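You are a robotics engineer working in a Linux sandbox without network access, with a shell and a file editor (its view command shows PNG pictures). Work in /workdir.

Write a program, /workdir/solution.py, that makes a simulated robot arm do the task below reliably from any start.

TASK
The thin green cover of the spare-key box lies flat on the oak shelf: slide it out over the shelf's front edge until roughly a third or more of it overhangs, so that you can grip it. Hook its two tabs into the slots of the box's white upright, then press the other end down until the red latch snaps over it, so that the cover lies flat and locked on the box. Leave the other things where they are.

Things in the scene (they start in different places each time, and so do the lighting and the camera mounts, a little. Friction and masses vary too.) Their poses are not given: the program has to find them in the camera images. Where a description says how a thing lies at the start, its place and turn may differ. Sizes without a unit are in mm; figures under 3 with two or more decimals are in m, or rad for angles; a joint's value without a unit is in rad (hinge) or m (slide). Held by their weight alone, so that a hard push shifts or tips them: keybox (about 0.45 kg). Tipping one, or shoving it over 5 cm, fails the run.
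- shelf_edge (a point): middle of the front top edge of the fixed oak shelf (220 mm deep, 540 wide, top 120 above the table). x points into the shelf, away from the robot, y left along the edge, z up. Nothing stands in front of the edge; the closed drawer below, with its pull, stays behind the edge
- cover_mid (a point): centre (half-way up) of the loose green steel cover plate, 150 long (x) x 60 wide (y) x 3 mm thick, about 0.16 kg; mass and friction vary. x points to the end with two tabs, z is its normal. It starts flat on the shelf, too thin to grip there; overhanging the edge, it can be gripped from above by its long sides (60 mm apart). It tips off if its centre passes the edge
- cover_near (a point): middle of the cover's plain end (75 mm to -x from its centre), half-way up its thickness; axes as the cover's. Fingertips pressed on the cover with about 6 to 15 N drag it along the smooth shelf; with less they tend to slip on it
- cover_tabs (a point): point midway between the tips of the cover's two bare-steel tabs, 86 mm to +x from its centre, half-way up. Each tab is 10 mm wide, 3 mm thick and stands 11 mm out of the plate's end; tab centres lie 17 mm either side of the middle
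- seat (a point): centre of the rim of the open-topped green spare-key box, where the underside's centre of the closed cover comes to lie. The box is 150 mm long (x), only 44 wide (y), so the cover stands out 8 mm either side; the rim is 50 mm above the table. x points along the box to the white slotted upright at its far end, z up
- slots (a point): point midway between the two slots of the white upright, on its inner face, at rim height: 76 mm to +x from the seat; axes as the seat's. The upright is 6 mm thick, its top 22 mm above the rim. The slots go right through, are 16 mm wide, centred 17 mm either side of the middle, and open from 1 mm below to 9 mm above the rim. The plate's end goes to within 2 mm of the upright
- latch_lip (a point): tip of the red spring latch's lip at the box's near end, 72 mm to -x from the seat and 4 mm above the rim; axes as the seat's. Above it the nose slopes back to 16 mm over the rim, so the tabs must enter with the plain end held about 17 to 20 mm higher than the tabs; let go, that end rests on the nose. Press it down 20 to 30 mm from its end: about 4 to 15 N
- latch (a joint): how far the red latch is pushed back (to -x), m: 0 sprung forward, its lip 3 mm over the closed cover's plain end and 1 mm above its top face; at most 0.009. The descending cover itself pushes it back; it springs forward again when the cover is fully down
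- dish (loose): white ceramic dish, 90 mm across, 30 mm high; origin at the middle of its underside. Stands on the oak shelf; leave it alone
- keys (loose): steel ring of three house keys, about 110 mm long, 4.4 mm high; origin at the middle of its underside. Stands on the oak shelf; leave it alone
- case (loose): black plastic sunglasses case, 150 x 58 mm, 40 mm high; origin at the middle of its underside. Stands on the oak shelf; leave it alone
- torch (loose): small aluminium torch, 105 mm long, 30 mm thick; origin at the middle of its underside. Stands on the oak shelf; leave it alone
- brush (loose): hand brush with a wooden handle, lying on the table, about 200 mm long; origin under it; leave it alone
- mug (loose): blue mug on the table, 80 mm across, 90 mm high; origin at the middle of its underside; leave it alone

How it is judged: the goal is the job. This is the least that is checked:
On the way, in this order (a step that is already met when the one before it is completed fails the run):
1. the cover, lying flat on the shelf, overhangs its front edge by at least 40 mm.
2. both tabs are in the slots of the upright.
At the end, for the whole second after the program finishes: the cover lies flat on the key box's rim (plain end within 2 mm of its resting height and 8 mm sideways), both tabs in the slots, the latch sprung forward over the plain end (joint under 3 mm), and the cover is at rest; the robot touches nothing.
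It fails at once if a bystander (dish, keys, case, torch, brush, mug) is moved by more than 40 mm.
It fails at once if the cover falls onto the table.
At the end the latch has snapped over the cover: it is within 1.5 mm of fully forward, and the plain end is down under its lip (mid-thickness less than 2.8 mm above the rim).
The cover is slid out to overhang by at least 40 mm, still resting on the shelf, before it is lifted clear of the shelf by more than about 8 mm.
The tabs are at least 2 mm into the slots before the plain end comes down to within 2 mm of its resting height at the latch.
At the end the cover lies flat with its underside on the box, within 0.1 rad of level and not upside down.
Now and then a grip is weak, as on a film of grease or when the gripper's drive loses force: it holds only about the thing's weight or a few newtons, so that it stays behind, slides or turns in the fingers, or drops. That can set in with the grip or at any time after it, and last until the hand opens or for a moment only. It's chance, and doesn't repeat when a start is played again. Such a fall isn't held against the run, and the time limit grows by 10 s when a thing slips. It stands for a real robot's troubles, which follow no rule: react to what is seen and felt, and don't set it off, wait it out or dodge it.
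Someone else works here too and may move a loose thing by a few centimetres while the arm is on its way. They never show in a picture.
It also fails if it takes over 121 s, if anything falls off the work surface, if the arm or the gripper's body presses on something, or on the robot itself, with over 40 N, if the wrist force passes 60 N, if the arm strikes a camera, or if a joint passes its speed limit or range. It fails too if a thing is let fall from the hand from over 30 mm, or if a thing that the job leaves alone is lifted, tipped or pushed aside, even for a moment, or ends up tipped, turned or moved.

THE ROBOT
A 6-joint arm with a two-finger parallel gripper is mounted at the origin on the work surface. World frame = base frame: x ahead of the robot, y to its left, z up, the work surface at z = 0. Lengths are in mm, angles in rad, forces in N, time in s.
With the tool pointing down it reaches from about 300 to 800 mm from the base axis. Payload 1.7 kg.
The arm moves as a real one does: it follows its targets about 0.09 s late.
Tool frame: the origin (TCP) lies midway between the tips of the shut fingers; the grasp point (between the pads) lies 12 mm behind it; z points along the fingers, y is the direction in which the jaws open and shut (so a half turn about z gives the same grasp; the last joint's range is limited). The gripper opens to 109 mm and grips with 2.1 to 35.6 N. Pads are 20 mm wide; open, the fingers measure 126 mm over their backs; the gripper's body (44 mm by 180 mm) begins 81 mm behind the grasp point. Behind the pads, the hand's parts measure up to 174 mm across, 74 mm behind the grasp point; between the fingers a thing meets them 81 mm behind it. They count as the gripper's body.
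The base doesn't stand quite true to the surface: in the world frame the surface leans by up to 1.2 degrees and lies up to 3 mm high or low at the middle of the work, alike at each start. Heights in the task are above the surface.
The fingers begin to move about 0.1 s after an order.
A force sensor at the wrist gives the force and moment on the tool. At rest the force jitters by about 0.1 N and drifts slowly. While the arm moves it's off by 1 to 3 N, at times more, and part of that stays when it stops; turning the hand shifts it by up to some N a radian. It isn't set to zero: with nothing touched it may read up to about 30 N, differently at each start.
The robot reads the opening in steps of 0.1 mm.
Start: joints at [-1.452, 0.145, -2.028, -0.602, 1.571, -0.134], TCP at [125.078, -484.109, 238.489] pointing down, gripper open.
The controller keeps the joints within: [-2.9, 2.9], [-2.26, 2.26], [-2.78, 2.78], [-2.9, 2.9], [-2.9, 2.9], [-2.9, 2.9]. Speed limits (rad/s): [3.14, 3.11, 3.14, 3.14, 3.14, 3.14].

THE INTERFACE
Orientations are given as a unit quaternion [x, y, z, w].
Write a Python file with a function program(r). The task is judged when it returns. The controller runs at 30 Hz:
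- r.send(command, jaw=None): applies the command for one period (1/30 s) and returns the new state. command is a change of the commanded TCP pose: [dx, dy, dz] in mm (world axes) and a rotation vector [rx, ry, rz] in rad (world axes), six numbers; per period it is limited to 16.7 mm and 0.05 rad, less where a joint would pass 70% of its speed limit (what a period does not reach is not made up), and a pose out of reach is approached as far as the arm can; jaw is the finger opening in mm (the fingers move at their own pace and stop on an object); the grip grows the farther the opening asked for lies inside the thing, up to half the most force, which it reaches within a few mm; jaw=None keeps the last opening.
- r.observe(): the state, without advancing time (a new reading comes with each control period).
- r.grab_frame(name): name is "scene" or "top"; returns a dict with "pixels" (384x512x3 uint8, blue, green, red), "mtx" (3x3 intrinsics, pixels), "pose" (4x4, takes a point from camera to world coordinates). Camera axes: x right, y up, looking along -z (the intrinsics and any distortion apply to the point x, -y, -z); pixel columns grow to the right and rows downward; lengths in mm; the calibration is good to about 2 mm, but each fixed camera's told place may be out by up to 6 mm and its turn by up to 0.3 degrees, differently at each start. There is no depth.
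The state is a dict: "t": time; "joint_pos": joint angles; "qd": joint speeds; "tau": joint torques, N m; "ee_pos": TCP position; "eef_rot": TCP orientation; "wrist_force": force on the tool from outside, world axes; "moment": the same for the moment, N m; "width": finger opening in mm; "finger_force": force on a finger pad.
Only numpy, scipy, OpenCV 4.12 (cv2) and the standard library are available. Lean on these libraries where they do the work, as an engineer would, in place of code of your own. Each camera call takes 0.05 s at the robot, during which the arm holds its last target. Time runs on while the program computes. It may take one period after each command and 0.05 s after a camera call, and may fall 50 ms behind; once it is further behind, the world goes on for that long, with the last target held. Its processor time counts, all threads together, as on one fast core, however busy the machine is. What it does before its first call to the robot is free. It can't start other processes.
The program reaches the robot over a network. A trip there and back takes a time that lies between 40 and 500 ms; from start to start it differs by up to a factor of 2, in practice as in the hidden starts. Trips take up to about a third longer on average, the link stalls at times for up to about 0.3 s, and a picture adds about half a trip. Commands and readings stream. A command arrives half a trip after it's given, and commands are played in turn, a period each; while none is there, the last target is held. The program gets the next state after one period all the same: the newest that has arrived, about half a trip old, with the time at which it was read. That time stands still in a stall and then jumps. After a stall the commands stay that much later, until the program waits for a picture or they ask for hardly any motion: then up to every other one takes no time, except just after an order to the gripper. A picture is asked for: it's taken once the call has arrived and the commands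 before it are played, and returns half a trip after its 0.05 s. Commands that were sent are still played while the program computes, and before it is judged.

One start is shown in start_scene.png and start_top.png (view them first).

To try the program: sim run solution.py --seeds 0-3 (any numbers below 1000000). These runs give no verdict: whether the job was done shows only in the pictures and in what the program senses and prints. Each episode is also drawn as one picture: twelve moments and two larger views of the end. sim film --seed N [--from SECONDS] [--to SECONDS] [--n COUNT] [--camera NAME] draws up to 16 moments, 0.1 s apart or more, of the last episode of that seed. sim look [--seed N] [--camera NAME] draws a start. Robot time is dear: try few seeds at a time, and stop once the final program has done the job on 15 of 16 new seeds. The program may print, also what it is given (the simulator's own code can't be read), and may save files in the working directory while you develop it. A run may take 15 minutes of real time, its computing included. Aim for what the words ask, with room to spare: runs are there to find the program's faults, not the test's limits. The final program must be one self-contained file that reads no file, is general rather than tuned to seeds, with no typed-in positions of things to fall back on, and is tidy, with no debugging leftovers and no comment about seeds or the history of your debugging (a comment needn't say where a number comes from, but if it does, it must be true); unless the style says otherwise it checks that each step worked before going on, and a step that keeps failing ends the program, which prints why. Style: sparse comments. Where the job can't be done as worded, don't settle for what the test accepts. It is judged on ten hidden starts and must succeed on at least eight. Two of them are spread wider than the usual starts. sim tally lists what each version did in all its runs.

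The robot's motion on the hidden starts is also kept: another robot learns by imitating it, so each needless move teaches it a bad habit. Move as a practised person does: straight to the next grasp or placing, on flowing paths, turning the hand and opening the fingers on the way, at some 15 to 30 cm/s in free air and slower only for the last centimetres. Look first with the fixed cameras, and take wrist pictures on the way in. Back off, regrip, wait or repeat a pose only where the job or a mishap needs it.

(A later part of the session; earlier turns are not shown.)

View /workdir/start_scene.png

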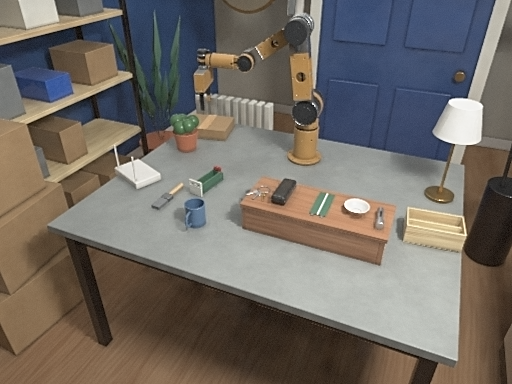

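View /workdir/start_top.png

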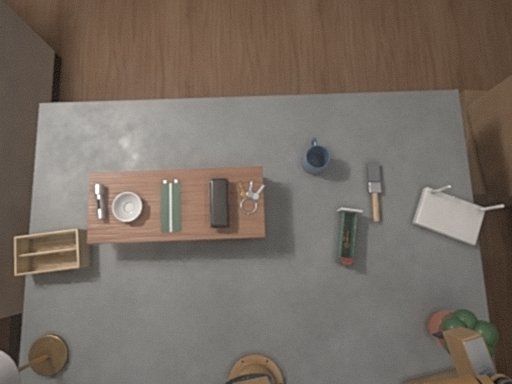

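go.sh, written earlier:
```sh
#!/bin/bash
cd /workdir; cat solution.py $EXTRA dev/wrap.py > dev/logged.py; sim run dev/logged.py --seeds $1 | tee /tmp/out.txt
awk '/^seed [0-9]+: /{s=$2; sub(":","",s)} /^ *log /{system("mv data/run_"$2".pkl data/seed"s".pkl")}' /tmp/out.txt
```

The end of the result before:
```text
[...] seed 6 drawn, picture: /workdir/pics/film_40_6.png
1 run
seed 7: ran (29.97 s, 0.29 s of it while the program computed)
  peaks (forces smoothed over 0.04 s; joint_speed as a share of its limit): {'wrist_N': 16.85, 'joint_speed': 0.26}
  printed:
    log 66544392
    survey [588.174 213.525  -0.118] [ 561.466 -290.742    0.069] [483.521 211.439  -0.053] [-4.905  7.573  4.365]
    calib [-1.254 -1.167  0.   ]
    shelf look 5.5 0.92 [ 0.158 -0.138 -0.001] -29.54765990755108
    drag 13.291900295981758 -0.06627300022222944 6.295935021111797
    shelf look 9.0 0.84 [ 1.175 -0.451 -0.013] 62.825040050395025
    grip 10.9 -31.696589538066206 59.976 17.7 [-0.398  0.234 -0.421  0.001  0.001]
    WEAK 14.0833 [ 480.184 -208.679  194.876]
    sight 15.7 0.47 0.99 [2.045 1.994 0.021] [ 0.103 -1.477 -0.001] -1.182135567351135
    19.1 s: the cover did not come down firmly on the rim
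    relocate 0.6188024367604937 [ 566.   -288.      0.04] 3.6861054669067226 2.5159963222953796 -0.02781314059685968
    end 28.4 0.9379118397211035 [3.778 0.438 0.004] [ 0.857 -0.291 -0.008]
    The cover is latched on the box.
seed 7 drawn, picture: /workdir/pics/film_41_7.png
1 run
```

```bash
cd /workdir && cat -n solution.py | sed -n 1,420p
```

```bash
cd /workdir && cat -n solution.py | sed -n 420,800p; cat dev/go.sh dev/weak_t.py
```

```text
     1	"""Slide the key box's cover off the shelf, hook it into the box and latch it.
     2	
     3	Everything is worked out in the table's frame (z = 0 on the surface), in mm, rad and N.
     4	A planar pose is (x, y, yaw); a hand pose is (x, y, z, yaw, pitch) of the TCP.
     5	"""
     6	import cv2
     7	import numpy as np
     8	from scipy.spatial.transform import Rotation
     9	from scipy.stats import siegelslopes
    10	
    11	cv2.setNumThreads(1)
    12	
    13	HZ = 30
    14	# How the base stands to the surface and the fingertips to the tool frame, measured by touch.
    15	TABLE_ROT = Rotation.from_rotvec([-0.0181, -0.0056, 0.0])
    16	TABLE_ORIGIN = np.array([0.0, 0.0, -4.5])
    17	TOOL_DOWN = Rotation.from_euler("x", np.pi + 0.002)
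    18	
    19	SHELF_TOP, SHELF_DEPTH, RIM = 120.0, 220.0, 50.0
    20	TABS = 86.0          # from the cover's centre to the tips of its tabs
    21	OVERHANG = 64.0      # as dragged; the cover falls a few mm short
    22	EDGE_GAP = 19.0      # from the shelf's edge to the middle of the pads
    23	GRIP_DEPTH = 7.5     # fingertips below the cover
    24	TILT = 0.135         # of the cover as its tabs go in
    25	CRUISE = 190.0       # fingertip height that clears the things on the shelf
    26	JAW_SHUT, JAW_OPEN, JAW_GRIP = 0.0, 82.0, 45.0
    27	FAST = 270.0
    28	
    29	
    30	class Mishap(Exception):
    31	    """A step went wrong; take stock and go on from there."""
    32	
    33	
    34	class Failed(Exception):
    35	    """The job cannot go on."""
    36	
    37	
    38	def turn(yaw, pitch=0.0):
    39	    c, s, cp, sp = np.cos(yaw), np.sin(yaw), np.cos(pitch), np.sin(pitch)
    40	    return np.array([[c * cp, -s, c * sp], [s * cp, c, s * sp], [-sp, 0, cp]])
    41	
    42	
    43	def place(points, pose, z, pitch=0.0):
    44	    return np.asarray(points, float) @ turn(pose[2], pitch).T + [pose[0], pose[1], z]
    45	
    46	
    47	def compose(frame, pose):
    48	    return np.r_[place([pose[0], pose[1], 0], frame, 0)[:2], frame[2] + pose[2]]
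    49	
    50	
    51	def relative(pose, frame):
    52	    d = np.subtract(pose, frame)
    53	    return np.r_[d[:2] @ turn(frame[2])[:2, :2], d[2]]
    54	
    55	
    56	# ---------------------------------------------------------------- vision
    57	
    58	def flat(x0, x1, y0, y1, z):
    59	    return [[x0, y0, z], [x1, y0, z], [x1, y1, z], [x0, y1, z]]
    60	
    61	
    62	def block(x0, x1, y0, y1, z0, z1):
    63	    return flat(x0, x1, y0, y1, z0) + flat(x0, x1, y0, y1, z1)
    64	
    65	
    66	def side(x0, y0, x1, y1, z0, z1):
    67	    return [[x0, y0, z0], [x1, y1, z0], [x1, y1, z1], [x0, y0, z1]]
    68	
    69	
    70	def probes(*groups):
    71	    return np.array([(x, y, z, cue, weight / (len(xs) * len(ys)))
    72	                     for cue, weight, xs, ys, z in groups for x in xs for y in ys])
    73	
    74	
    75	GREEN, RED, WHITE = range(3)
    76	ALONG = np.linspace(-66, 66, 6)
    77	COVER_FACES = np.array([flat(-75, 75, -30, 30, 1.5), flat(-75, 75, -3.2, 3.2, 1.5),
    78	                        flat(75, 86, 12, 22, 1.5), flat(75, 86, -22, -12, 1.5)], float)
    79	COVER_PROBES = probes((GREEN, 0.5, ALONG, [-18, 18], 1.5),
    80	                      (WHITE, 0.5, np.linspace(-70, 70, 8), [0], 1.5),
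    81	                      (GREEN, -0.3, ALONG[::2], [-39, 39], 1.5),
    82	                      (GREEN, -0.3, [-83, 83], [-18, 18], 1.5),
    83	                      (WHITE, -0.2, [-50, 0, 50], [-16, 16], 1.5))
    84	TAB_END_PROBES = probes((GREEN, 0.5, [63, 70], [-18, 18], 1.5), (WHITE, 0.5, [63, 70], [0], 1.5))
    85	BOX_PROBES = probes((WHITE, 0.45, [79], np.linspace(-30, 30, 7), 22),
    86	                    (WHITE, -0.2, [79], [-46, 46], 22),
    87	                    (RED, 0.25, [-85, -77], [-10, 10], 12),
    88	                    (GREEN, 0.3, ALONG, [-16, 16], 0))
    89	
    90	
    91	HAND_FACES = np.array([side(22, -90, 22, 90, 98, 185), side(-22, 90, 22, 90, 98, 185),
    92	                       flat(-22, 22, -90, 90, 185)], float)
    93	
    94	
    95	def box_faces(near):
    96	    """Faces seen from above, back to front; near is +1 or -1, the side that faces the camera.
    97	    Unevenly lit faces are split. A cover lies over all but the last three."""
    98	    flank = [side(76, 34 * near, 82, 34 * near, z, z + 18) for z in (-50, -32, -14, 4)]
    99	    inside = [flat(x0, x1, -17, 17, 0) for x0, x1 in ((-75, -50), (-50, 20), (20, 74))]
   100	    walls = [side(-75, -17 * near, 74, -17 * near, -20, 0), side(-75, 22 * near, 76, 22 * near, -50, 0),
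   101	             flat(-75, 76, 17, 22, 0), flat(-75, 76, -22, -17, 0)]
   102	    return np.array([side(76, -34, 76, 34, -50, 0), *flank[:3], *inside, *walls, flat(-91, -72, -18, 18, 12),
   103	                     side(76, -34, 76, 34, 0, 22), flank[3], flat(76, 82, -34, 34, 22)], float)
   104	
   105	
   106	def coverage(quads, pixels):
   107	    """Share of each pixel that each quad shows in (the last lies on top), and the share left."""
   108	    edge = np.roll(quads, -1, 1) - quads
   109	    normal = edge[..., ::-1] * [-1, 1] / (np.linalg.norm(edge, axis=-1, keepdims=True) + 1e-9)
   110	    normal *= 0.95 * np.sign(((quads.mean(1, keepdims=True) - quads) * normal).sum(-1, keepdims=True))
   111	    inside = np.tanh(normal.astype("f4") @ pixels.T - (normal * quads).sum(-1, keepdims=True).astype("f4"))
   112	    shares = np.maximum(inside[:, 0] + inside[:, 2], 0) * np.maximum(inside[:, 1] + inside[:, 3], 0) / 4
   113	    left = np.ones(len(pixels), "f4")
   114	    for share in shares[::-1]:
   115	        share *= left
   116	        left -= share
   117	    return shares, left
   118	
   119	
   120	class View:
   121	    def __init__(self, frame, error, hand, width):
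   122	        pose = np.asarray(frame["pose"], float)
   123	        self.mtx = np.asarray(frame["mtx"], float)
   124	        self.rot = TABLE_ROT.inv().as_matrix() @ pose[:3, :3]
   125	        self.eye = TABLE_ROT.inv().apply(pose[:3, 3] - TABLE_ORIGIN) - error
   126	        self.image = cv2.GaussianBlur(frame["pixels"].astype("f4"), (0, 0), 0.5)
   127	        y = width / 2
   128	        body = [block(-150, 22, -90, 90, 93, 185), block(-22, 22, -22, 22, 185, 270)]
   129	        fingers = [block(-10, 10, y, y + 9, 0, 90), block(-10, 10, -y - 9, -y, 0, 90)]
   130	        body, fingers = [place(part, hand[[0, 1, 3]], hand[2], hand[4]) for part in (body, fingers)]
   131	        self.hidden = self.silhouette(body, 2) | self.silhouette(fingers, 1)
   132	
   133	        smooth = cv2.GaussianBlur(self.image, (0, 0), 0.6) + 4
   134	        middle = smooth[100:280:3, 100:400:3].reshape(-1, 3)
   135	        b, g, r = cv2.split(np.log(smooth / np.median(middle / middle.mean(1, keepdims=True), 0)))
   136	        ridge = cv2.morphologyEx(np.minimum(r, b), cv2.MORPH_TOPHAT, np.ones((7, 7), "u1"))
   137	        self.cues = np.clip([(g - np.maximum(r, b)) / 0.1, (r - g - 2 * abs(g - b)) / 0.3, ridge / 0.35], 0, 1)
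   138	
   139	    def project(self, points):
   140	        c = (np.asarray(points, float) - self.eye) @ self.rot
   141	        return self.mtx[:2, 2] + np.diag(self.mtx)[:2] * c[..., :2] / c[..., 2:] * [-1, 1]
   142	
   143	    def on_plane(self, pixels, z):
   144	        rays = np.c_[(pixels - self.mtx[:2, 2]) / np.diag(self.mtx)[:2] * [1, -1], -np.ones(len(pixels))]
   145	        rays = rays @ self.rot.T
   146	        return self.eye[:2] + rays[:, :2] * (z - self.eye[2]) / rays[:, 2:]
   147	
   148	    def silhouette(self, solids, margin):
   149	        mask = np.zeros(self.image.shape[:2], "u1")
   150	        for corners in self.project(solids):
   151	            cv2.fillConvexPoly(mask, cv2.convexHull(np.round(corners).astype("i4")), 1)
   152	        return cv2.dilate(mask, cv2.getStructuringElement(cv2.MORPH_ELLIPSE, (2 * margin + 1,) * 2)) > 0
   153	
   154	    def search(self, pattern, guess, z, reach, swing, pitch=0.0, hidden=False):
   155	        """Best (score, planar pose) of a probe pattern on a coarse grid about the guess."""
   156	        steps = np.arange(-reach, reach + 1, 3.0)
   157	        grid = np.stack(np.meshgrid(steps, steps, [0.0]), -1).reshape(-1, 3)
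   158	        centre = np.r_[guess[:2], z]
   159	        shifts = self.project(centre + grid) - self.project(centre)
   160	        cues = np.where(hidden, 0, self.cues)
   161	        rows, cols = self.hidden.shape
   162	        best = (-np.inf, None)
   163	        for yaw in guess[2] + np.arange(-swing, swing + 0.01, 0.04):
   164	            pixels = self.project(place(pattern[:, :3], [*guess[:2], yaw], z, pitch))
   165	            u, v = np.round(pixels + shifts[:, None]).astype(int).transpose(2, 0, 1)
   166	            scores = cues[pattern[:, 3].astype(int), v.clip(0, rows - 1), u.clip(0, cols - 1)] @ pattern[:, 4]
   167	            if scores.max() > best[0]:
   168	                best = (scores.max(), np.r_[guess[:2] + grid[scores.argmax(), :2], yaw])
   169	        return best
   170	
   171	    def search_all(self, pattern, z):
   172	        """The same over all that the arm can reach, the pattern pointing away from the robot."""
   173	        cell, pad = 4.0, 25
   174	        xs, ys = np.arange(130, 900, cell), np.arange(-720, 620, cell)
   175	        maps = {}
   176	        for height, cue in set(map(tuple, pattern[:, 2:4])):
   177	            grid = np.stack(np.meshgrid(xs, ys, [z + height], indexing="ij"), -1)[:, :, 0]
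   178	            maps[height, cue] = cv2.remap(self.cues[int(cue)], self.project(grid).astype("f4"), None, cv2.INTER_LINEAR)
   179	        rows, cols = len(xs) - 2 * pad, len(ys) - 2 * pad
   180	        best = (-np.inf, None)
   181	        for yaw in np.arange(-1.52, 1.53, 0.08):
   182	            offsets = pad + np.round(place(pattern[:, :3], [0, 0, yaw], 0)[:, :2] / cell).astype(int)
   183	            scores = sum(float(weight) * maps[height, cue][i:i + rows, j:j + cols]
   184	                         for (i, j), (height, cue, weight) in zip(offsets, pattern[:, 2:]))
   185	            i, j = np.unravel_index(scores.argmax(), scores.shape)
   186	            if scores[i, j] > best[0]:
   187	                best = (scores[i, j], np.array([xs[pad + i], ys[pad + j], yaw]))
   188	        return self.search(pattern, best[1], z, 6, 0.08)
   189	
   190	    def fit(self, model, guess, units, mask_hand=True):
   191	        """Refine the parameters of model(x) -> quads by matching flat-coloured faces, on a
   192	        smooth background, to the picture (Gauss-Newton with the colours solved out)."""
   193	        x = np.array(guess, float)
   194	        v, u = np.nonzero(self.silhouette(model(x), 4) & ~(self.hidden & mask_hand))
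   195	        if len(u) < 100:
   196	            return x
   197	        pixels = np.c_[u, v].astype("f4")
   198	        seen = self.image[v, u] - 0.4 * self.image[v, u].mean(1, keepdims=True)
   199	        seen -= seen.mean(0)
   200	        hu, hv = [np.maximum(0, 1 - abs(a[:, None] - np.arange(a.min(), a.max() + 9, 9)) / 9) for a in pixels.T]
   201	        hats = (hu[:, :, None] * hv[:, None]).reshape(len(u), -1)
   202	        hats = hats[:, hats.sum(0) > 0].astype("f4")
   203	        weight = np.ones(len(u), "f4")
   204	        for _ in range(7):
   205	            shares, left = coverage(self.project(model(x)), pixels)
   206	            basis = np.c_[shares.T, hats * left[:, None]]
   207	            weighted = basis.T * weight
   208	            inverse = np.linalg.inv(weighted @ basis + 0.02 * np.eye(basis.shape[1])).astype("f4")
   209	            colours = inverse @ (weighted @ seen)
   210	            residual = seen - basis @ colours
   211	            ground = hats @ colours[len(shares):]
   212	            jacobian = []
   213	            for step in np.diag(units) * 0.2:
   214	                shares2, left2 = coverage(self.project(model(x + step)), pixels)
   215	                d = ((shares2 - shares).T @ colours[:len(shares)] + (left2 - left)[:, None] * ground) / 0.2
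   216	                jacobian.append((d - basis @ (inverse @ (weighted @ d))).ravel())
   217	            jacobian = np.array(jacobian)
   218	            weighted = jacobian * np.repeat(weight, 3)
   219	            x += np.clip(np.linalg.solve(weighted @ jacobian.T + 5 * np.eye(len(x)),
   220	                                         weighted @ residual.ravel()), -3, 3) * units
   221	            weight = 1 / (1 + (residual ** 2).sum(1) / 900)
   222	        return x
   223	
   224	    def fit_cover(self, guess, z):
   225	        return self.fit(lambda x: place(COVER_FACES, x, z), guess, [1, 1, 0.01])
   226	
   227	    def fit_hand(self, hand):
   228	        """How far the hand's body shows from where it is, across the line of sight."""
   229	        faces, axes = place(HAND_FACES, hand[[0, 1, 3]], hand[2], hand[4]), self.rot[:, :2]
   230	        x = np.zeros(2)
   231	        for _ in range(2):
   232	            x = self.fit(lambda x: faces + axes @ x, x, [1.5, 1.5], mask_hand=False)
   233	        return axes @ x
   234	
   235	    def box_faces(self, box):
   236	        return box_faces(np.sign(relative(np.r_[self.eye[:2], 0], box)[1]))
   237	
   238	    def fit_box(self, guess):
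   239	        faces = self.box_faces(guess)
   240	        return self.fit(lambda x: place(faces, x, RIM), guess, [1, 1, 0.01])
   241	
   242	    def box_under(self, cover, z, pitch, guess):
   243	        """(score, cover, box) for a box that the cover partly hides; the score is the box's."""
   244	        plate = self.silhouette(place([flat(-75, 62, -30, 30, 1.5), flat(-75, 75, -3, 3, 1.5)], cover, z, pitch), 1)
   245	        score, box = self.search(BOX_PROBES, guess, RIM, 54, 0.24, hidden=plate)
   246	        faces = self.box_faces(box)
   247	
   248	        def model(x):
   249	            solid = place(faces, x[3:], RIM)
   250	            return np.concatenate([solid[:-3], place(COVER_FACES, x[:3], z, pitch), solid[-3:]])
   251	        x = np.r_[cover, box]
   252	        for _ in range(2):
   253	            x = self.fit(model, x, [1, 1, 0.01] * 2)
   254	        return score, x[:3], x[3:]
   255	
   256	    def shelf_edge(self, cover):
   257	        """The front edge, from the back edge: that one shows no side face to the top camera."""
   258	        along, across = np.arange(60.0, 190), np.arange(-180.0, 181, 8)
   259	        grid = np.stack(np.meshgrid(along, across, [0.0]), -1)[:, :, 0]
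   260	        pixels = self.project(place(grid, cover, SHELF_TOP)).astype("f4")
   261	        oak = cv2.remap(self.image[..., 2] - self.image[..., 0], pixels, None, cv2.INTER_LINEAR)
   262	        back = along[np.gradient(cv2.GaussianBlur(oak, (13, 1), 0), axis=1).argmin(1)]
   263	        slope, offset = siegelslopes(back, across)
   264	        if np.median(abs(back - offset - slope * across)) > 4:
   265	            raise Failed("the shelf's edge is not to be seen")
   266	        yaw = cover[2] - np.arctan(slope)
   267	        point = place([offset, 0, 0], cover, 0) - SHELF_DEPTH * turn(yaw)[:, 0]
   268	        return np.r_[point[:2], yaw]
   269	
   270	
   271	# ---------------------------------------------------------------- motion
   272	
   273	class Arm:
   274	    def __init__(self, robot):
   275	        self.robot = robot
   276	        self.history, self.time = [], None
   277	        self.read(robot.observe())
   278	        self.adopt()
   279	        self.tare(1)
   280	
   281	    def adopt(self):
   282	        self.target, self.sent = self.pose.copy(), self.rotation
   283	
   284	    def read(self, state):
   285	        back = TABLE_ROT.inv()
   286	        self.rotation = back * Rotation.from_quat(state["eef_rot"])
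   287	        yaw, pitch, _ = (self.rotation * TOOL_DOWN.inv()).as_euler("ZYX")
   288	        self.pose = np.r_[back.apply(state["ee_pos"] - TABLE_ORIGIN), yaw, pitch]
   289	        if state["t"] != self.time:
   290	            self.history.append(back.apply([state["wrist_force"], state["moment"]]))
   291	        self.width, self.squeeze, self.time = state["width"], state["finger_force"], state["t"]
   292	
   293	    def tare(self, samples):
   294	        self.zero = np.mean(self.history[-samples:], 0)
   295	
   296	    def lift(self, samples=3):
   297	        """Upward force on the hand."""
   298	        return (np.mean(self.history[-samples:], 0) - self.zero)[0, 2]
   299	
   300	    def nod(self):
   301	        """Moment about the jaw's axis: a weight ahead or a push from the front raises it."""
   302	        return (self.history[-1] - self.zero)[1] @ turn(self.pose[3])[:, 1]
   303	
   304	    def step(self, target, jaw=None):
   305	        rotation = Rotation.from_matrix(turn(*target[3:])) * TOOL_DOWN
   306	        command = TABLE_ROT.apply([target[:3] - self.target[:3], (rotation * self.sent.inv()).as_rotvec()])
   307	        self.target, self.sent = np.array(target), rotation
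   308	        self.read(self.robot.send(command.ravel(), jaw=jaw))
   309	
   310	    def hold(self, seconds, jaw=None):
   311	        for _ in range(round(seconds * HZ)):
   312	            self.step(self.target, jaw)
   313	
   314	    def glide(self, *legs, blend=0.5, jaw=None, until=None):
   315	        """Flow through (pose, speed) legs. Returns True if until() cut the move short."""
   316	        poses, times = [self.target], [0.0]
   317	        for pose, speed in legs:
   318	            change = pose - poses[-1]
   319	            times.append(times[-1] + max(np.linalg.norm(change[:3]) / speed, abs(change[3:]).max() / 0.7, 0.05))
   320	            poses.append(pose)
   321	        window = np.hanning(round(blend * HZ) + 2)[1:-1]
   322	        clock = np.arange(2 - len(window), np.ceil(times[-1] * HZ) + len(window)) / HZ
   323	        path = np.transpose([np.convolve(np.interp(clock, times, p), window / window.sum(), "valid")
   324	                             for p in np.transpose(poses)])
   325	        for target in path:
   326	            velocity = target - self.target
   327	            self.step(target, jaw(target) if callable(jaw) else jaw)
   328	            if until and until():
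   329	                for share in np.linspace(1, 0, 2 + int(np.linalg.norm(velocity[:3])))[1:-1]:
   330	                    self.step(self.target + share * velocity)
   331	                return True
   332	        return False
   333	
   334	    def press(self, force, lowest, highest):
   335	        """Creep down until the force is felt between two heights. The target never runs far
   336	        ahead of the last reading, which bounds the force however late the readings come."""
   337	        for _ in range(5 * HZ):
   338	            felt = self.lift()
   339	            if felt > force and self.pose[2] < highest:
   340	                return True
   341	            if felt > 20 or self.pose[2] < lowest:
   342	                break
   343	            lead = self.target[2] - self.pose[2] + 1.6 + 0.2 * max(felt, 0)
   344	            self.step(raised(self.target, -np.clip(lead, 0, 5 / HZ)))
   345	        return False
   346	
   347	    def look(self, camera, error=0.0):
   348	        frame = self.robot.grab_frame(camera)
   349	        self.read(self.robot.observe())
   350	        if np.linalg.norm((self.pose - self.target)[:3]) > 12:  # motion out of reach is not made up
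   351	            self.adopt()
   352	        return View(frame, error, self.pose, self.width)
   353	
   354	
   355	def hand_at(pose, point, pitch=0.0):
   356	    """Hand pose with the TCP at a point given in a planar pose's frame."""
   357	    return np.r_[place(point, pose, 0), pose[2], pitch]
   358	
   359	
   360	def tabs(cover):
   361	    return compose(cover, [TABS, 0, 0])
   362	
   363	
   364	def slots(box):
   365	    return compose(box, [76, 0, 0])
   366	
   367	
   368	def raised(hand, height):
   369	    return hand + [0, 0, height, 0, 0]
   370	
   371	
   372	# ---------------------------------------------------------------- the job
   373	
   374	class Job:
   375	    def __init__(self, robot):
   376	        self.arm = Arm(robot)
   377	        self.park = self.arm.pose.copy()
   378	        self.top_error, self.scene_error, self.calibrated = np.zeros(3), np.zeros(3), False
   379	        self.over_box, self.rest = False, None
   380	
   381	    def run(self):
   382	        self.survey()
   383	        resume = self.from_shelf
   384	        for _ in range(5):
   385	            try:
   386	                return resume()
   387	            except Mishap as mishap:
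   388	                print(f"{self.arm.time:.1f} s: {mishap}")
   389	                if self.arm.time > 100:
   390	                    raise Failed(f"out of time: {mishap}")
   391	                resume, reason = self.take_stock(), mishap
   392	        raise Failed(f"too many mishaps, the last: {reason}")
   393	
   394	    def top(self):
   395	        return self.arm.look("top", self.top_error)
   396	
   397	    def scene(self):
   398	        return self.arm.look("scene", self.scene_error)
   399	
   400	    def survey(self):
   401	        top, scene = self.top(), self.scene()
   402	        self.arm.adopt()
   403	        z = SHELF_TOP + 1.5
   404	        (cover_score, cover), (box_score, box) = top.search_all(COVER_PROBES, z), top.search_all(BOX_PROBES, RIM)
   405	        if min(cover_score, box_score) < 0.5:
   406	            raise Failed("the cover or the box is not to be seen")
   407	        self.cover, self.box = top.fit_cover(cover, z), top.fit_box(box)
   408	        self.edge, self.eye = top.shelf_edge(self.cover), top.eye
   409	        # Later only the box's far end will show: learn how that view errs in this light.
   410	        top.hidden |= top.silhouette(place([block(-120, 30, -45, 45, -50, 0)], self.box, RIM), 0)
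   411	        self.end_error = relative(slots(top.fit_box(self.box)), slots(self.box))
   412	        cover = scene.fit_cover(scene.search(COVER_PROBES, self.cover, z, 42, 0.04)[1], z)
   413	        apart, ray = (cover - self.cover) * [1, 1, 0], np.r_[cover[:2], z] - scene.eye
   414	        self.scene_error = apart - ray * (apart @ ray) / (ray @ ray)
   415	        print("survey", self.cover, self.box, self.edge, self.scene_error)  #DBG
   416	
   417	    def calibrate(self, scene):
   418	        """Tie both cameras, which so far only agree with each other, to the hand."""
   419	        shift = scene.fit_hand(self.arm.pose)
   420	        ray = np.r_[self.cover[:2], SHELF_TOP] - scene.eye
```

```text
   420	        ray = np.r_[self.cover[:2], SHELF_TOP] - scene.eye
   421	        level = shift - ray * shift[2] / ray[2]
   422	        print("calib", level)  #DBG
   423	        if np.linalg.norm(level) < 18:
   424	            scene.eye -= shift
   425	            self.scene_error += shift
   426	            self.top_error += level
   427	            self.cover, self.box, self.edge = self.cover - level, self.box - level, self.edge - level
   428	        self.calibrated = True
   429	
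   430	    # ------------------------------------------------------------ the shelf
   431	
   432	    def overhang(self):
   433	        return 75 - relative(self.cover, self.edge)[0]
   434	
   435	    def spot_on_shelf(self, scene, guess):
   436	        z = SHELF_TOP + 1.5
   437	        score, cover = scene.search(COVER_PROBES, guess, z, 54, 0.4)
   438	        if score > 0.5:
   439	            self.cover = scene.fit_cover(cover, z)
   440	        print("shelf look", round(self.arm.time, 1), round(score, 2), relative(self.cover, guess), self.overhang())  #DBG
   441	        return score > 0.5
   442	
   443	    def way_to(self, hand):
   444	        """Legs that end at a hand pose, passing over whatever stands between."""
   445	        start = self.arm.target
   446	        way = (start - hand)[:2]
   447	        distance = np.linalg.norm(way)
   448	        if distance < 90:
   449	            return [(hand, 120)]
   450	        rise = [(np.r_[start[:2], CRUISE, start[3:]], 170)] if start[2] < CRUISE - 10 else []
   451	        short = 45 * way / distance if hand[2] > SHELF_TOP + 20 else 0
   452	        return rise + [(np.r_[hand[:2] + short, CRUISE, hand[3:]], FAST), (hand, 170)]
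   453	
   454	    def from_shelf(self):
   455	        if self.overhang() < 50:
   456	            self.slide_out()
   457	        inside, _, skew = relative(self.cover, self.edge)
   458	        at = -(inside + EDGE_GAP) / np.cos(skew) - 40 * abs(np.tan(skew))
   459	        self.grip(at, SHELF_TOP + 1.5, 0.0, GRIP_DEPTH, self.lean(at))
   460	        self.rest = self.arm.target.copy()
   461	        self.fit_to_box()
   462	
   463	    def slide_out(self):
   464	        arm, top = self.arm, SHELF_TOP + 3
   465	        arm.glide(*self.way_to(hand_at(self.cover, [10, 0, top + 25])), blend=0.7, jaw=JAW_SHUT)
   466	        scene = self.scene()
   467	        if not self.calibrated:
   468	            self.calibrate(scene)
   469	        if not self.spot_on_shelf(scene, self.cover):
   470	            raise Mishap("the cover is not where it was")
   471	        _, across, skew = relative(self.cover, self.edge)
   472	        aside = np.clip(-95 * skew, -14, 14)  # pulled off-centre, the cover turns square to the edge
   473	        touch = hand_at(self.cover, [10, aside, top])
   474	        arm.tare(1)
   475	        arm.glide((raised(touch, 5), 100), (raised(touch, -1.4), 20), blend=0.35)
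   476	        if not arm.press(2.5, top - 2, top + 4):
   477	            raise Mishap("no cover under the fingertips")
   478	        goal = compose(self.edge, [75 - OVERHANG, across, 0])
   479	        arm.glide((hand_at(goal, [10, aside, min(arm.pose[2], top) - 0.7]), 100), blend=0.45)
   480	        print("drag", arm.lift(10), skew, aside)  #DBG
   481	        if not self.spot_on_shelf(self.scene(), goal) or self.overhang() < 50:
   482	            raise Mishap("the cover did not come far enough over the edge")
   483	
   484	    # ------------------------------------------------------------ the cover in the hand
   485	
   486	    def lean(self, at):
   487	        """How far the hand leans back to grip: enough for the top camera to see the tabs past it
   488	        at the box, but not so far that the elbow folds up."""
   489	        parallax = -0.2 * (relative([*self.eye[:2], 0], self.box)[0] + 80)
   490	        wanted = np.clip(0.225 + (parallax + at - 13) / 185, 0.15, 0.26)
   491	        room = np.linalg.norm(place([at, 0, 0], self.cover, 0)[:2]) - 355
   492	        return np.clip(room / 250, 0.04, wanted)
   493	
   494	    def grip(self, at, z, pitch, depth, lean):
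   495	        """Grip the long sides, `at` along the cover, whose centre lies at height z."""
   496	        arm = self.arm
   497	        hand = hand_at(self.cover, turn(0, pitch) @ [at, 0, -depth] + [0, 0, z], pitch - lean)
   498	        if arm.target[2] < SHELF_TOP + 10:  # still pressing on it
   499	            arm.glide((raised(arm.target, 14), 70), (raised(hand, 21), 90), (hand, 60), blend=0.35,
   500	                      jaw=lambda target: JAW_OPEN if target[2] > SHELF_TOP + 6 else None)
   501	        else:
   502	            arm.tare(1)
   503	            if arm.glide(*self.way_to(raised(hand, 25)), (raised(hand, 3), 40), (hand, 8), jaw=JAW_OPEN,
   504	                         until=lambda: arm.lift() > 12):
   505	                raise Mishap("the fingers struck something")
   506	        for _ in range(round(1.5 * HZ)):
   507	            if arm.width > JAW_OPEN - 8:
   508	                arm.tare(5)
   509	            arm.hold(1 / HZ, JAW_GRIP)
   510	            if arm.squeeze > 10:
   511	                break
   512	        self.grip_at, self.angle, self.depth = at, lean, depth + hand[2] - arm.pose[2]
   513	        print("grip", round(arm.time, 1), at, arm.width, arm.squeeze, arm.pose - hand)  #DBG
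   514	        if not self.gripping() or arm.squeeze < 10:
   515	            arm.hold(0.3, JAW_OPEN)
   516	            raise Mishap("the grip is not firm")
   517	
   518	    def gripping(self):
   519	        return 55 < self.arm.width < 66
   520	
   521	    def held(self, droop=0.0):
   522	        """Planar pose, height and pitch of the cover, going by the hand."""
   523	        hand = self.arm.pose
   524	        pitch = hand[4] + self.angle + droop
   525	        centre = place([0, 0, self.depth], hand[[0, 1, 3]], hand[2], hand[4] + self.angle)
   526	        centre -= self.grip_at * turn(hand[3], pitch)[:, 0]
   527	        return np.r_[centre[:2], hand[3]], centre[2], pitch
   528	
   529	    def holding(self, x, height, tilt):
   530	        """Hand pose that puts the lower edge of the tabs' tips at x along the box, height over the rim."""
   531	        tcp = turn(0, tilt) @ [self.grip_at - TABS, 0, 1.5 - self.depth] + [0, 0, RIM + height]
   532	        return hand_at(compose(self.aim, [x, 0, -self.twist]), tcp, tilt - self.angle)
   533	
   534	    def landing(self, x):
   535	        """Aims the tabs a little below the rim, so that they end up on it however the cover
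   536	        sags in the pads. The fingertips stay above the latch, wherever the box has got to."""
   537	        return self.holding(x, -4.5, (20.5 + self.depth) / (TABS - self.grip_at))
   538	
   539	    def slip_watch(self, lifting, lowest):
   540	        """A test for the carry: true once the cover feels left behind, turned or obstructed."""
   541	        arm, nods = self.arm, []
   542	        start, level = arm.pose[2], arm.target[4]
   543	        moment = 1.57 * (190 * self.angle - self.grip_at) / 1000  # of the cover's weight, at the wrist
   544	
   545	        def test():
   546	            if not self.gripping() or arm.squeeze < 10:
   547	                return True
   548	            if not nods and lifting and arm.pose[2] < start + 6 or arm.pose[2] < lowest and len(nods) > 5:
   549	                return False
   550	            nods.append(arm.nod() + 1.1 * (arm.pose[4] - level))  # the hand's own weight, as it pitches
   551	            if lifting and len(nods) == 5 and np.median(nods) < 0.8 * moment:
   552	                return True
   553	            if lifting and 5 < len(nods) < 12 and np.median(nods[-3:]) < 0.62 * moment:
   554	                return True
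   555	            jolt = len(nods) > 10 and np.min(abs(nods[-2:] - np.median(nods[-16:-2]))) > 0.13
   556	            sag = (len(nods) > 20 and abs(arm.pose[4] - level) < 0.015
   557	                   and np.median(nods[-10:]) < np.median(nods[-40:-10]) - 0.045)
   558	            return jolt or sag or arm.lift() > 1.2
   559	        return test
   560	
   561	    def droop(self):
   562	        scene, droops = self.scene(), np.arange(-0.1, 1.7, 0.05)
   563	        scores = [scene.search(COVER_PROBES, cover, z, 6, 0, pitch)[0] for cover, z, pitch in map(self.held, droops)]
   564	        print("droop", round(self.arm.time, 1), droops[np.argmax(scores)], max(scores))  #DBG
   565	        return droops[np.argmax(scores)] if max(scores) > 0.4 else np.inf
   566	
   567	    def carry(self):
   568	        arm, droop = self.arm, 0.0
   569	        land = self.landing(38)
   570	        for attempt in range(4):
   571	            legs, start = [], arm.target
   572	            if np.linalg.norm((land - start)[:2]) > 20:
   573	                height = CRUISE + 120 * max(droop, 0)
   574	                legs = [(np.r_[start[:2], height, start[3:]], 120), (np.r_[land[:2], height, land[3], start[4]], FAST)]
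   575	            legs += [(raised(land, 12), 180), (land, 40)]
   576	            if not arm.glide(*legs, blend=0.6, until=self.slip_watch(attempt == 0, land[2] + 25)):
   577	                return
   578	            if not self.gripping():
   579	                raise Mishap("the cover slipped out of the fingers")
   580	            droop = self.droop()
   581	            if droop > 0.22 or arm.squeeze < 10:
   582	                break
   583	        raise Mishap("the cover turned in the fingers")
   584	
   585	    # ------------------------------------------------------------ the box
   586	
   587	    def fit_to_box(self):
   588	        self.aim, self.twist = self.box, 0.0
   589	        if self.over_box:
   590	            self.hop()
   591	        else:
   592	            self.carry()
   593	        self.hook()
   594	        seated = self.holding(TABS, 0, 0)[2]
   595	        if not self.arm.press(7, seated - 2.5, seated + 1.2):
   596	            raise Mishap("the cover did not come down firmly on the rim")
   597	        self.finish()
   598	
   599	    def hop(self):
   600	        land = self.landing(45)
   601	        self.arm.glide((np.r_[self.arm.target[:2], land[2] + 16, self.arm.target[3:]], 70),
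   602	                       (raised(land, 14), 90), (land, 45), blend=0.35)
   603	
   604	    def sight(self):
   605	        """With the tabs on the rim, see the cover and the box in one picture and aim by their
   606	        offset, which is free of the camera's error. Returns the tabs' pose on the box."""
   607	        top, hand = self.top(), self.arm.pose
   608	        if not self.gripping():
   609	            raise Mishap("the cover slipped out of the fingers")
   610	        self.angle = np.arcsin((hand[2] + self.depth - 1.5 - RIM) / (TABS - self.grip_at)) - hand[4]
   611	        held, z, pitch = self.held()
   612	        score, cover, box = top.box_under(held, z, pitch, self.box)
   613	        cover_score = top.search(TAB_END_PROBES, cover, z, 0, 0, pitch)[0]
   614	        moved = relative(slots(box), slots(self.box)) - self.end_error
   615	        print("sight", round(self.arm.time, 1), round(score, 2), round(cover_score, 2), relative(compose(cover, [75, 0, 0]), compose(held, [75, 0, 0])), moved, self.arm.lift(1))  #DBG
   616	        self.over_box = score > 0.3 and abs(relative(cover, box)[1]) < 14
   617	        if score < 0.3 or cover_score < 0.5 or abs(relative(cover, held)[0]) > 12:
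   618	            raise Mishap("the cover and the box do not show as they should")
   619	        self.box = compose(compose(slots(self.box), moved), [-76, 0, 0])
   620	        seen = tabs(cover)
   621	        self.aim = self.box - (seen - tabs(held)) * [1, 1, 0]
   622	        self.twist = 0.8 * (cover[2] - held[2])
   623	        return relative(seen, self.box)
   624	
   625	    def block_watch(self):
   626	        """A test for the way in: true if the tabs push the box, or the cover meets the latch's top."""
   627	        arm, before, entering = self.arm, [], []
   628	        seated = self.holding(TABS, 0, 0)[2]
   629	
   630	        def test():
   631	            x = relative(tabs(self.held()[0]), self.aim)[0]
   632	            if 62 < x < 83:
   633	                (before if x < 74 else entering).append(arm.nod())
   634	                if before and len(entering) > 2 and np.median(entering[-3:]) - np.median(before) > 0.13:
   635	                    return True
   636	            return arm.lift() > 6 and arm.pose[2] > seated + 7.5
   637	        return test
   638	
   639	    def hook(self):
   640	        """Slide the tabs in and, in the same move, swing the plain end down past the latch."""
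   641	        arm = self.arm
   642	        for nudge in (0, 0, 2.5, -2.5):
   643	            for _ in range(3):
   644	                if abs(self.sight()[1]) < 6:
   645	                    break
   646	                self.hop()
   647	            self.aim = compose(self.aim, [0, nudge, 0])
   648	            inward = [(self.holding(56, 5, TILT), 55), (self.holding(68, 2.2, TILT), 40), (self.holding(TABS, 2.2, TILT), 26)]
   649	            down = [(self.holding(TABS, 1, 0.05), 30), (self.holding(TABS, -1, 0), 18)]
   650	            if not arm.glide(*inward, *down, blend=0.35, until=self.block_watch()):
   651	                return
   652	            top = self.top()
   653	            held, z, pitch = self.held()
   654	            cover = compose(tabs(held) + self.box - self.aim + [0, 0, self.twist], [-TABS, 0, 0])
   655	            _, _, box = top.box_under(cover, z, pitch, self.box)
   656	            pushed = relative(slots(box), slots(self.box))[0]
   657	            print("blocked?", round(arm.time, 1), pushed, relative(cover, self.box))  #DBG
   658	            if pushed < 3 and relative(cover, self.box)[0] > -5:
   659	                arm.glide((self.holding(TABS, 1.5, min(pitch, TILT)), 20), *down, blend=0.35)
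   660	                return
   661	            print(f"{arm.time:.1f} s: the tabs missed the slots")
   662	            self.aim = compose(self.aim, [pushed, 0, 0])
   663	            arm.glide((self.holding(60, 5, 0.2), 45), (self.landing(50), 40), blend=0.35)
   664	        raise Mishap("the tabs keep missing the slots")
   665	
   666	    def press_home(self):
   667	        arm, shut = self.arm, RIM + 3
   668	        point = hand_at(self.box, [-50, 0, shut])
   669	        arm.glide(*self.way_to(raised(point, 25)), (raised(point, 9), 50), blend=0.6, jaw=JAW_SHUT)
   670	        arm.tare(5)
   671	        if not arm.press(8, shut - 3, shut + 1.2):
   672	            raise Mishap("the cover does not go down past the latch")
   673	        self.finish()
   674	
   675	    def withdraw(self):
   676	        arm = self.arm
   677	        if self.gripping():
   678	            arm.hold(0.2, JAW_OPEN)
   679	        back = np.r_[turn(arm.target[3]) @ [-90, 0, 70], 0, 0]
   680	        arm.glide((raised(arm.target, 30), 130), (arm.target + back, 190))
   681	
   682	    def finish(self):
   683	        self.withdraw()
   684	        top = self.top()
   685	        score, cover = top.search(COVER_PROBES, self.box, RIM + 1.5, 30, 0.16)
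   686	        _, cover, box = top.box_under(cover, RIM + 1.5, 0.0, self.box)
   687	        x, y, yaw = relative(cover, box)
   688	        print("end", round(self.arm.time, 1), score, relative(cover, box), relative(box, self.box))  #DBG
   689	        u, v = top.project(place([-75, 0, 0], box, RIM)).astype(int)
   690	        short = x < -7 and not top.hidden[v, u]
   691	        if score < 0.5 or short or abs(y + 75 * yaw) > 6 or abs(y - 75 * yaw) > 8:
   692	            raise Mishap("the cover does not lie true on the box")
   693	        print("The cover is latched on the box.")
   694	
   695	    # ------------------------------------------------------------ after a mishap
   696	
   697	    def lay_back(self):
   698	        """Put the cover back over the shelf's edge. Swinging down about the place of its tabs
   699	        lays it flat at whatever angle it hangs in the fingers."""
   700	        arm, rest = self.arm, self.rest
   701	        if np.linalg.norm((arm.target - rest)[:2]) < 45:
   702	            arm.glide((np.r_[rest[:2], arm.target[2], rest[3:]], 60), (raised(rest, 8), 80), (raised(rest, 1), 25))
   703	            return
   704	        length = TABS - self.grip_at
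   705	
   706	        def swung(angle):
   707	            return rest + np.r_[turn(rest[3]) @ [1 - np.cos(angle), 0, np.sin(angle)] * length, 0, 0]
   708	        above = raised(swung(np.pi / 2), 60)
   709	        arm.glide((np.r_[arm.target[:2], above[2], arm.target[3:]], 150), (above, 180), blend=0.8, until=lambda: not self.gripping())
   710	        if self.gripping():
   711	            arm.glide((raised(above, -30), 80), (raised(above, -60), 25), until=lambda: arm.lift() > 2)
   712	            length = max(length, arm.pose[2] - rest[2])
   713	            arm.glide(*[(swung(angle), 80) for angle in np.arange(1.4, 0.05, -0.1)], (raised(rest, 1), 25), blend=0.4)
   714	
   715	    def take_stock(self):
   716	        """Empty the hand, find the cover again and return the step to go on with."""
   717	        arm, resume = self.arm, None
   718	        if self.gripping() and not self.over_box and self.rest is not None:
   719	            self.lay_back()
   720	        if arm.width > JAW_SHUT + 10:
   721	            arm.hold(0.3, JAW_OPEN)
   722	        if self.over_box:
   723	            if arm.target[2] < RIM + 40:
   724	                self.withdraw()
   725	            resume = self.relocate(self.top())
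   726	        elif np.linalg.norm(arm.target[:2] - self.cover[:2]) < 110 and arm.target[2] > RIM + 50:
   727	            resume = self.from_shelf if self.back_on_shelf() else None
   728	        if not resume:
   729	            arm.glide((np.r_[arm.target[:2], max(arm.target[2], CRUISE), arm.target[3:]], 170), (self.park, FAST), blend=0.7)
   730	            resume = self.relocate(self.top())
   731	        if not resume:
   732	            raise Failed("the cover, face up, or the box is not to be seen")
   733	        self.over_box, self.rest = resume in (self.from_box, self.press_home), None
   734	        return resume
   735	
   736	    def back_on_shelf(self):
   737	        arm = self.arm
   738	        arm.glide((raised(arm.target, max(SHELF_TOP + 30 - arm.target[2], 0)), 100))
   739	        return self.spot_on_shelf(self.scene(), self.cover) and self.overhang() < 75
   740	
   741	    def relocate(self, top):
   742	        z = RIM + 8
   743	        score, cover = top.search_all(COVER_PROBES, z)
   744	        if score < 0.65:
   745	            return None
   746	        score, on_box, box = top.box_under(cover, z, 0.08, self.box)
   747	        x, y, yaw = relative(on_box, box)
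   748	        print("relocate", score, cover, x, y, yaw)  #DBG
   749	        if score > 0.3 and abs(x) < 75 and abs(y) < 24:
   750	            self.box, self.cover = box, on_box
   751	            return self.press_home if x > -6 and abs(y + 75 * yaw) < 6 else self.from_box
   752	        score, box = top.search_all(BOX_PROBES, RIM)
   753	        if score < 0.5:
   754	            return None
   755	        self.box = top.fit_box(box)
   756	
   757	        # Its size in the picture tells the shelf from the table.
   758	        def along_ray(pose, height):
   759	            return np.r_[top.on_plane(top.project([[*pose[:2], z]]), height)[0], pose[2]]
   760	        *cover, height = top.fit(lambda p: place(COVER_FACES, along_ray(p, p[3]), p[3]), np.r_[cover, z], [1, 1, 0.01, 10])
   761	        print("height", height)  #DBG
   762	        on_shelf = height > z and relative(along_ray(cover, SHELF_TOP), self.edge)[0] > 0
   763	        height = SHELF_TOP + 1.5 if on_shelf else 1.5
   764	        self.cover = top.fit_cover(along_ray(cover, height), height)
   765	        return self.from_shelf if on_shelf else self.from_table
   766	
   767	    def from_box(self):
   768	        """The tabs lie on the rim and the plain end on the latch."""
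   769	        tilt = 16 / (relative(self.cover, self.box)[0] + TABS + 82)
   770	        self.grip(-36, RIM + 1.5 + TABS * tilt, tilt, GRIP_DEPTH, self.lean(-36))
   771	        self.fit_to_box()
   772	
   773	    def from_table(self):
   774	        """Only the very fingertips can pinch it here, so take it back to the shelf for a proper grip."""
   775	        arm, at = self.arm, -6.0
   776	        self.grip(at, 1.5, 0.0, 1.5, 0.0)
   777	        clear = arm.target + np.r_[turn(arm.target[3]) @ [-20, 0, 20], 0, 0]  # the tabs may lie under the shelf's top
   778	        ledge = compose(self.edge, [20, 0, 0])
   779	        down = hand_at(ledge, [at, 0, SHELF_TOP + 1])
   780	        high = CRUISE - 15
   781	        if arm.glide((clear, 50), (np.r_[clear[:2], high, clear[3:]], 150), (np.r_[down[:2], high, down[3:]], 200),
   782	                     (raised(down, 8), 120), (down, 20), blend=0.8, until=lambda: not self.gripping()):
   783	            raise Mishap("the cover slipped out of the fingertips")
   784	        arm.hold(0.3, JAW_OPEN)
   785	        self.cover = ledge
   786	        if not self.back_on_shelf():
   787	            raise Mishap("the cover did not stay on the shelf")
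   788	        self.from_shelf()
   789	
   790	
   791	def program(r):
   792	    np.set_printoptions(precision=3, suppress=True, linewidth=200)  #DBG
   793	    try:
   794	        Job(r).run()
   795	    except Failed as reason:
   796	        print("Stopped:", reason)
#!/bin/bash
cd /workdir; cat solution.py $EXTRA dev/wrap.py > dev/logged.py; sim run dev/logged.py --seeds $1 | tee /tmp/out.txt
awk '/^seed [0-9]+: /{s=$2; sub(":","",s)} /^ *log /{system("mv data/run_"$2".pkl data/seed"s".pkl")}' /tmp/out.txt

_p0 = program
def program(r):
    st=dict(t0=None,done=False,jaw=109,n=0)
    class W:
        def observe(s): return s.fix(r.observe())
        def grab_frame(s,n): return r.grab_frame(n)
        def fix(s,x):
            x=dict(x)
            if st['jaw']==JAW_GRIP and 57<x['width']<61 and x['finger_force']>0.5: x['finger_force']=17.7
            return x
        def send(s,c,jaw=None):
            if jaw is not None: st['jaw']=jaw
            x=r.observe(); j=st['jaw']
            if j==JAW_GRIP and st['t0'] is None and x['finger_force']>10: st['t0']=x['t']
            if st['t0'] is not None and not st['done']:
                if j!=JAW_GRIP: st['done']=True
                elif st['n'] or (TRIG):
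                    if not st['n']: print('WEAK',x['t'],x['ee_pos'])
                    st['n']+=1
                    if st['n']<DUR: j=WJ
            return s.fix(r.send(c,jaw=j))
    _p0(W())
```

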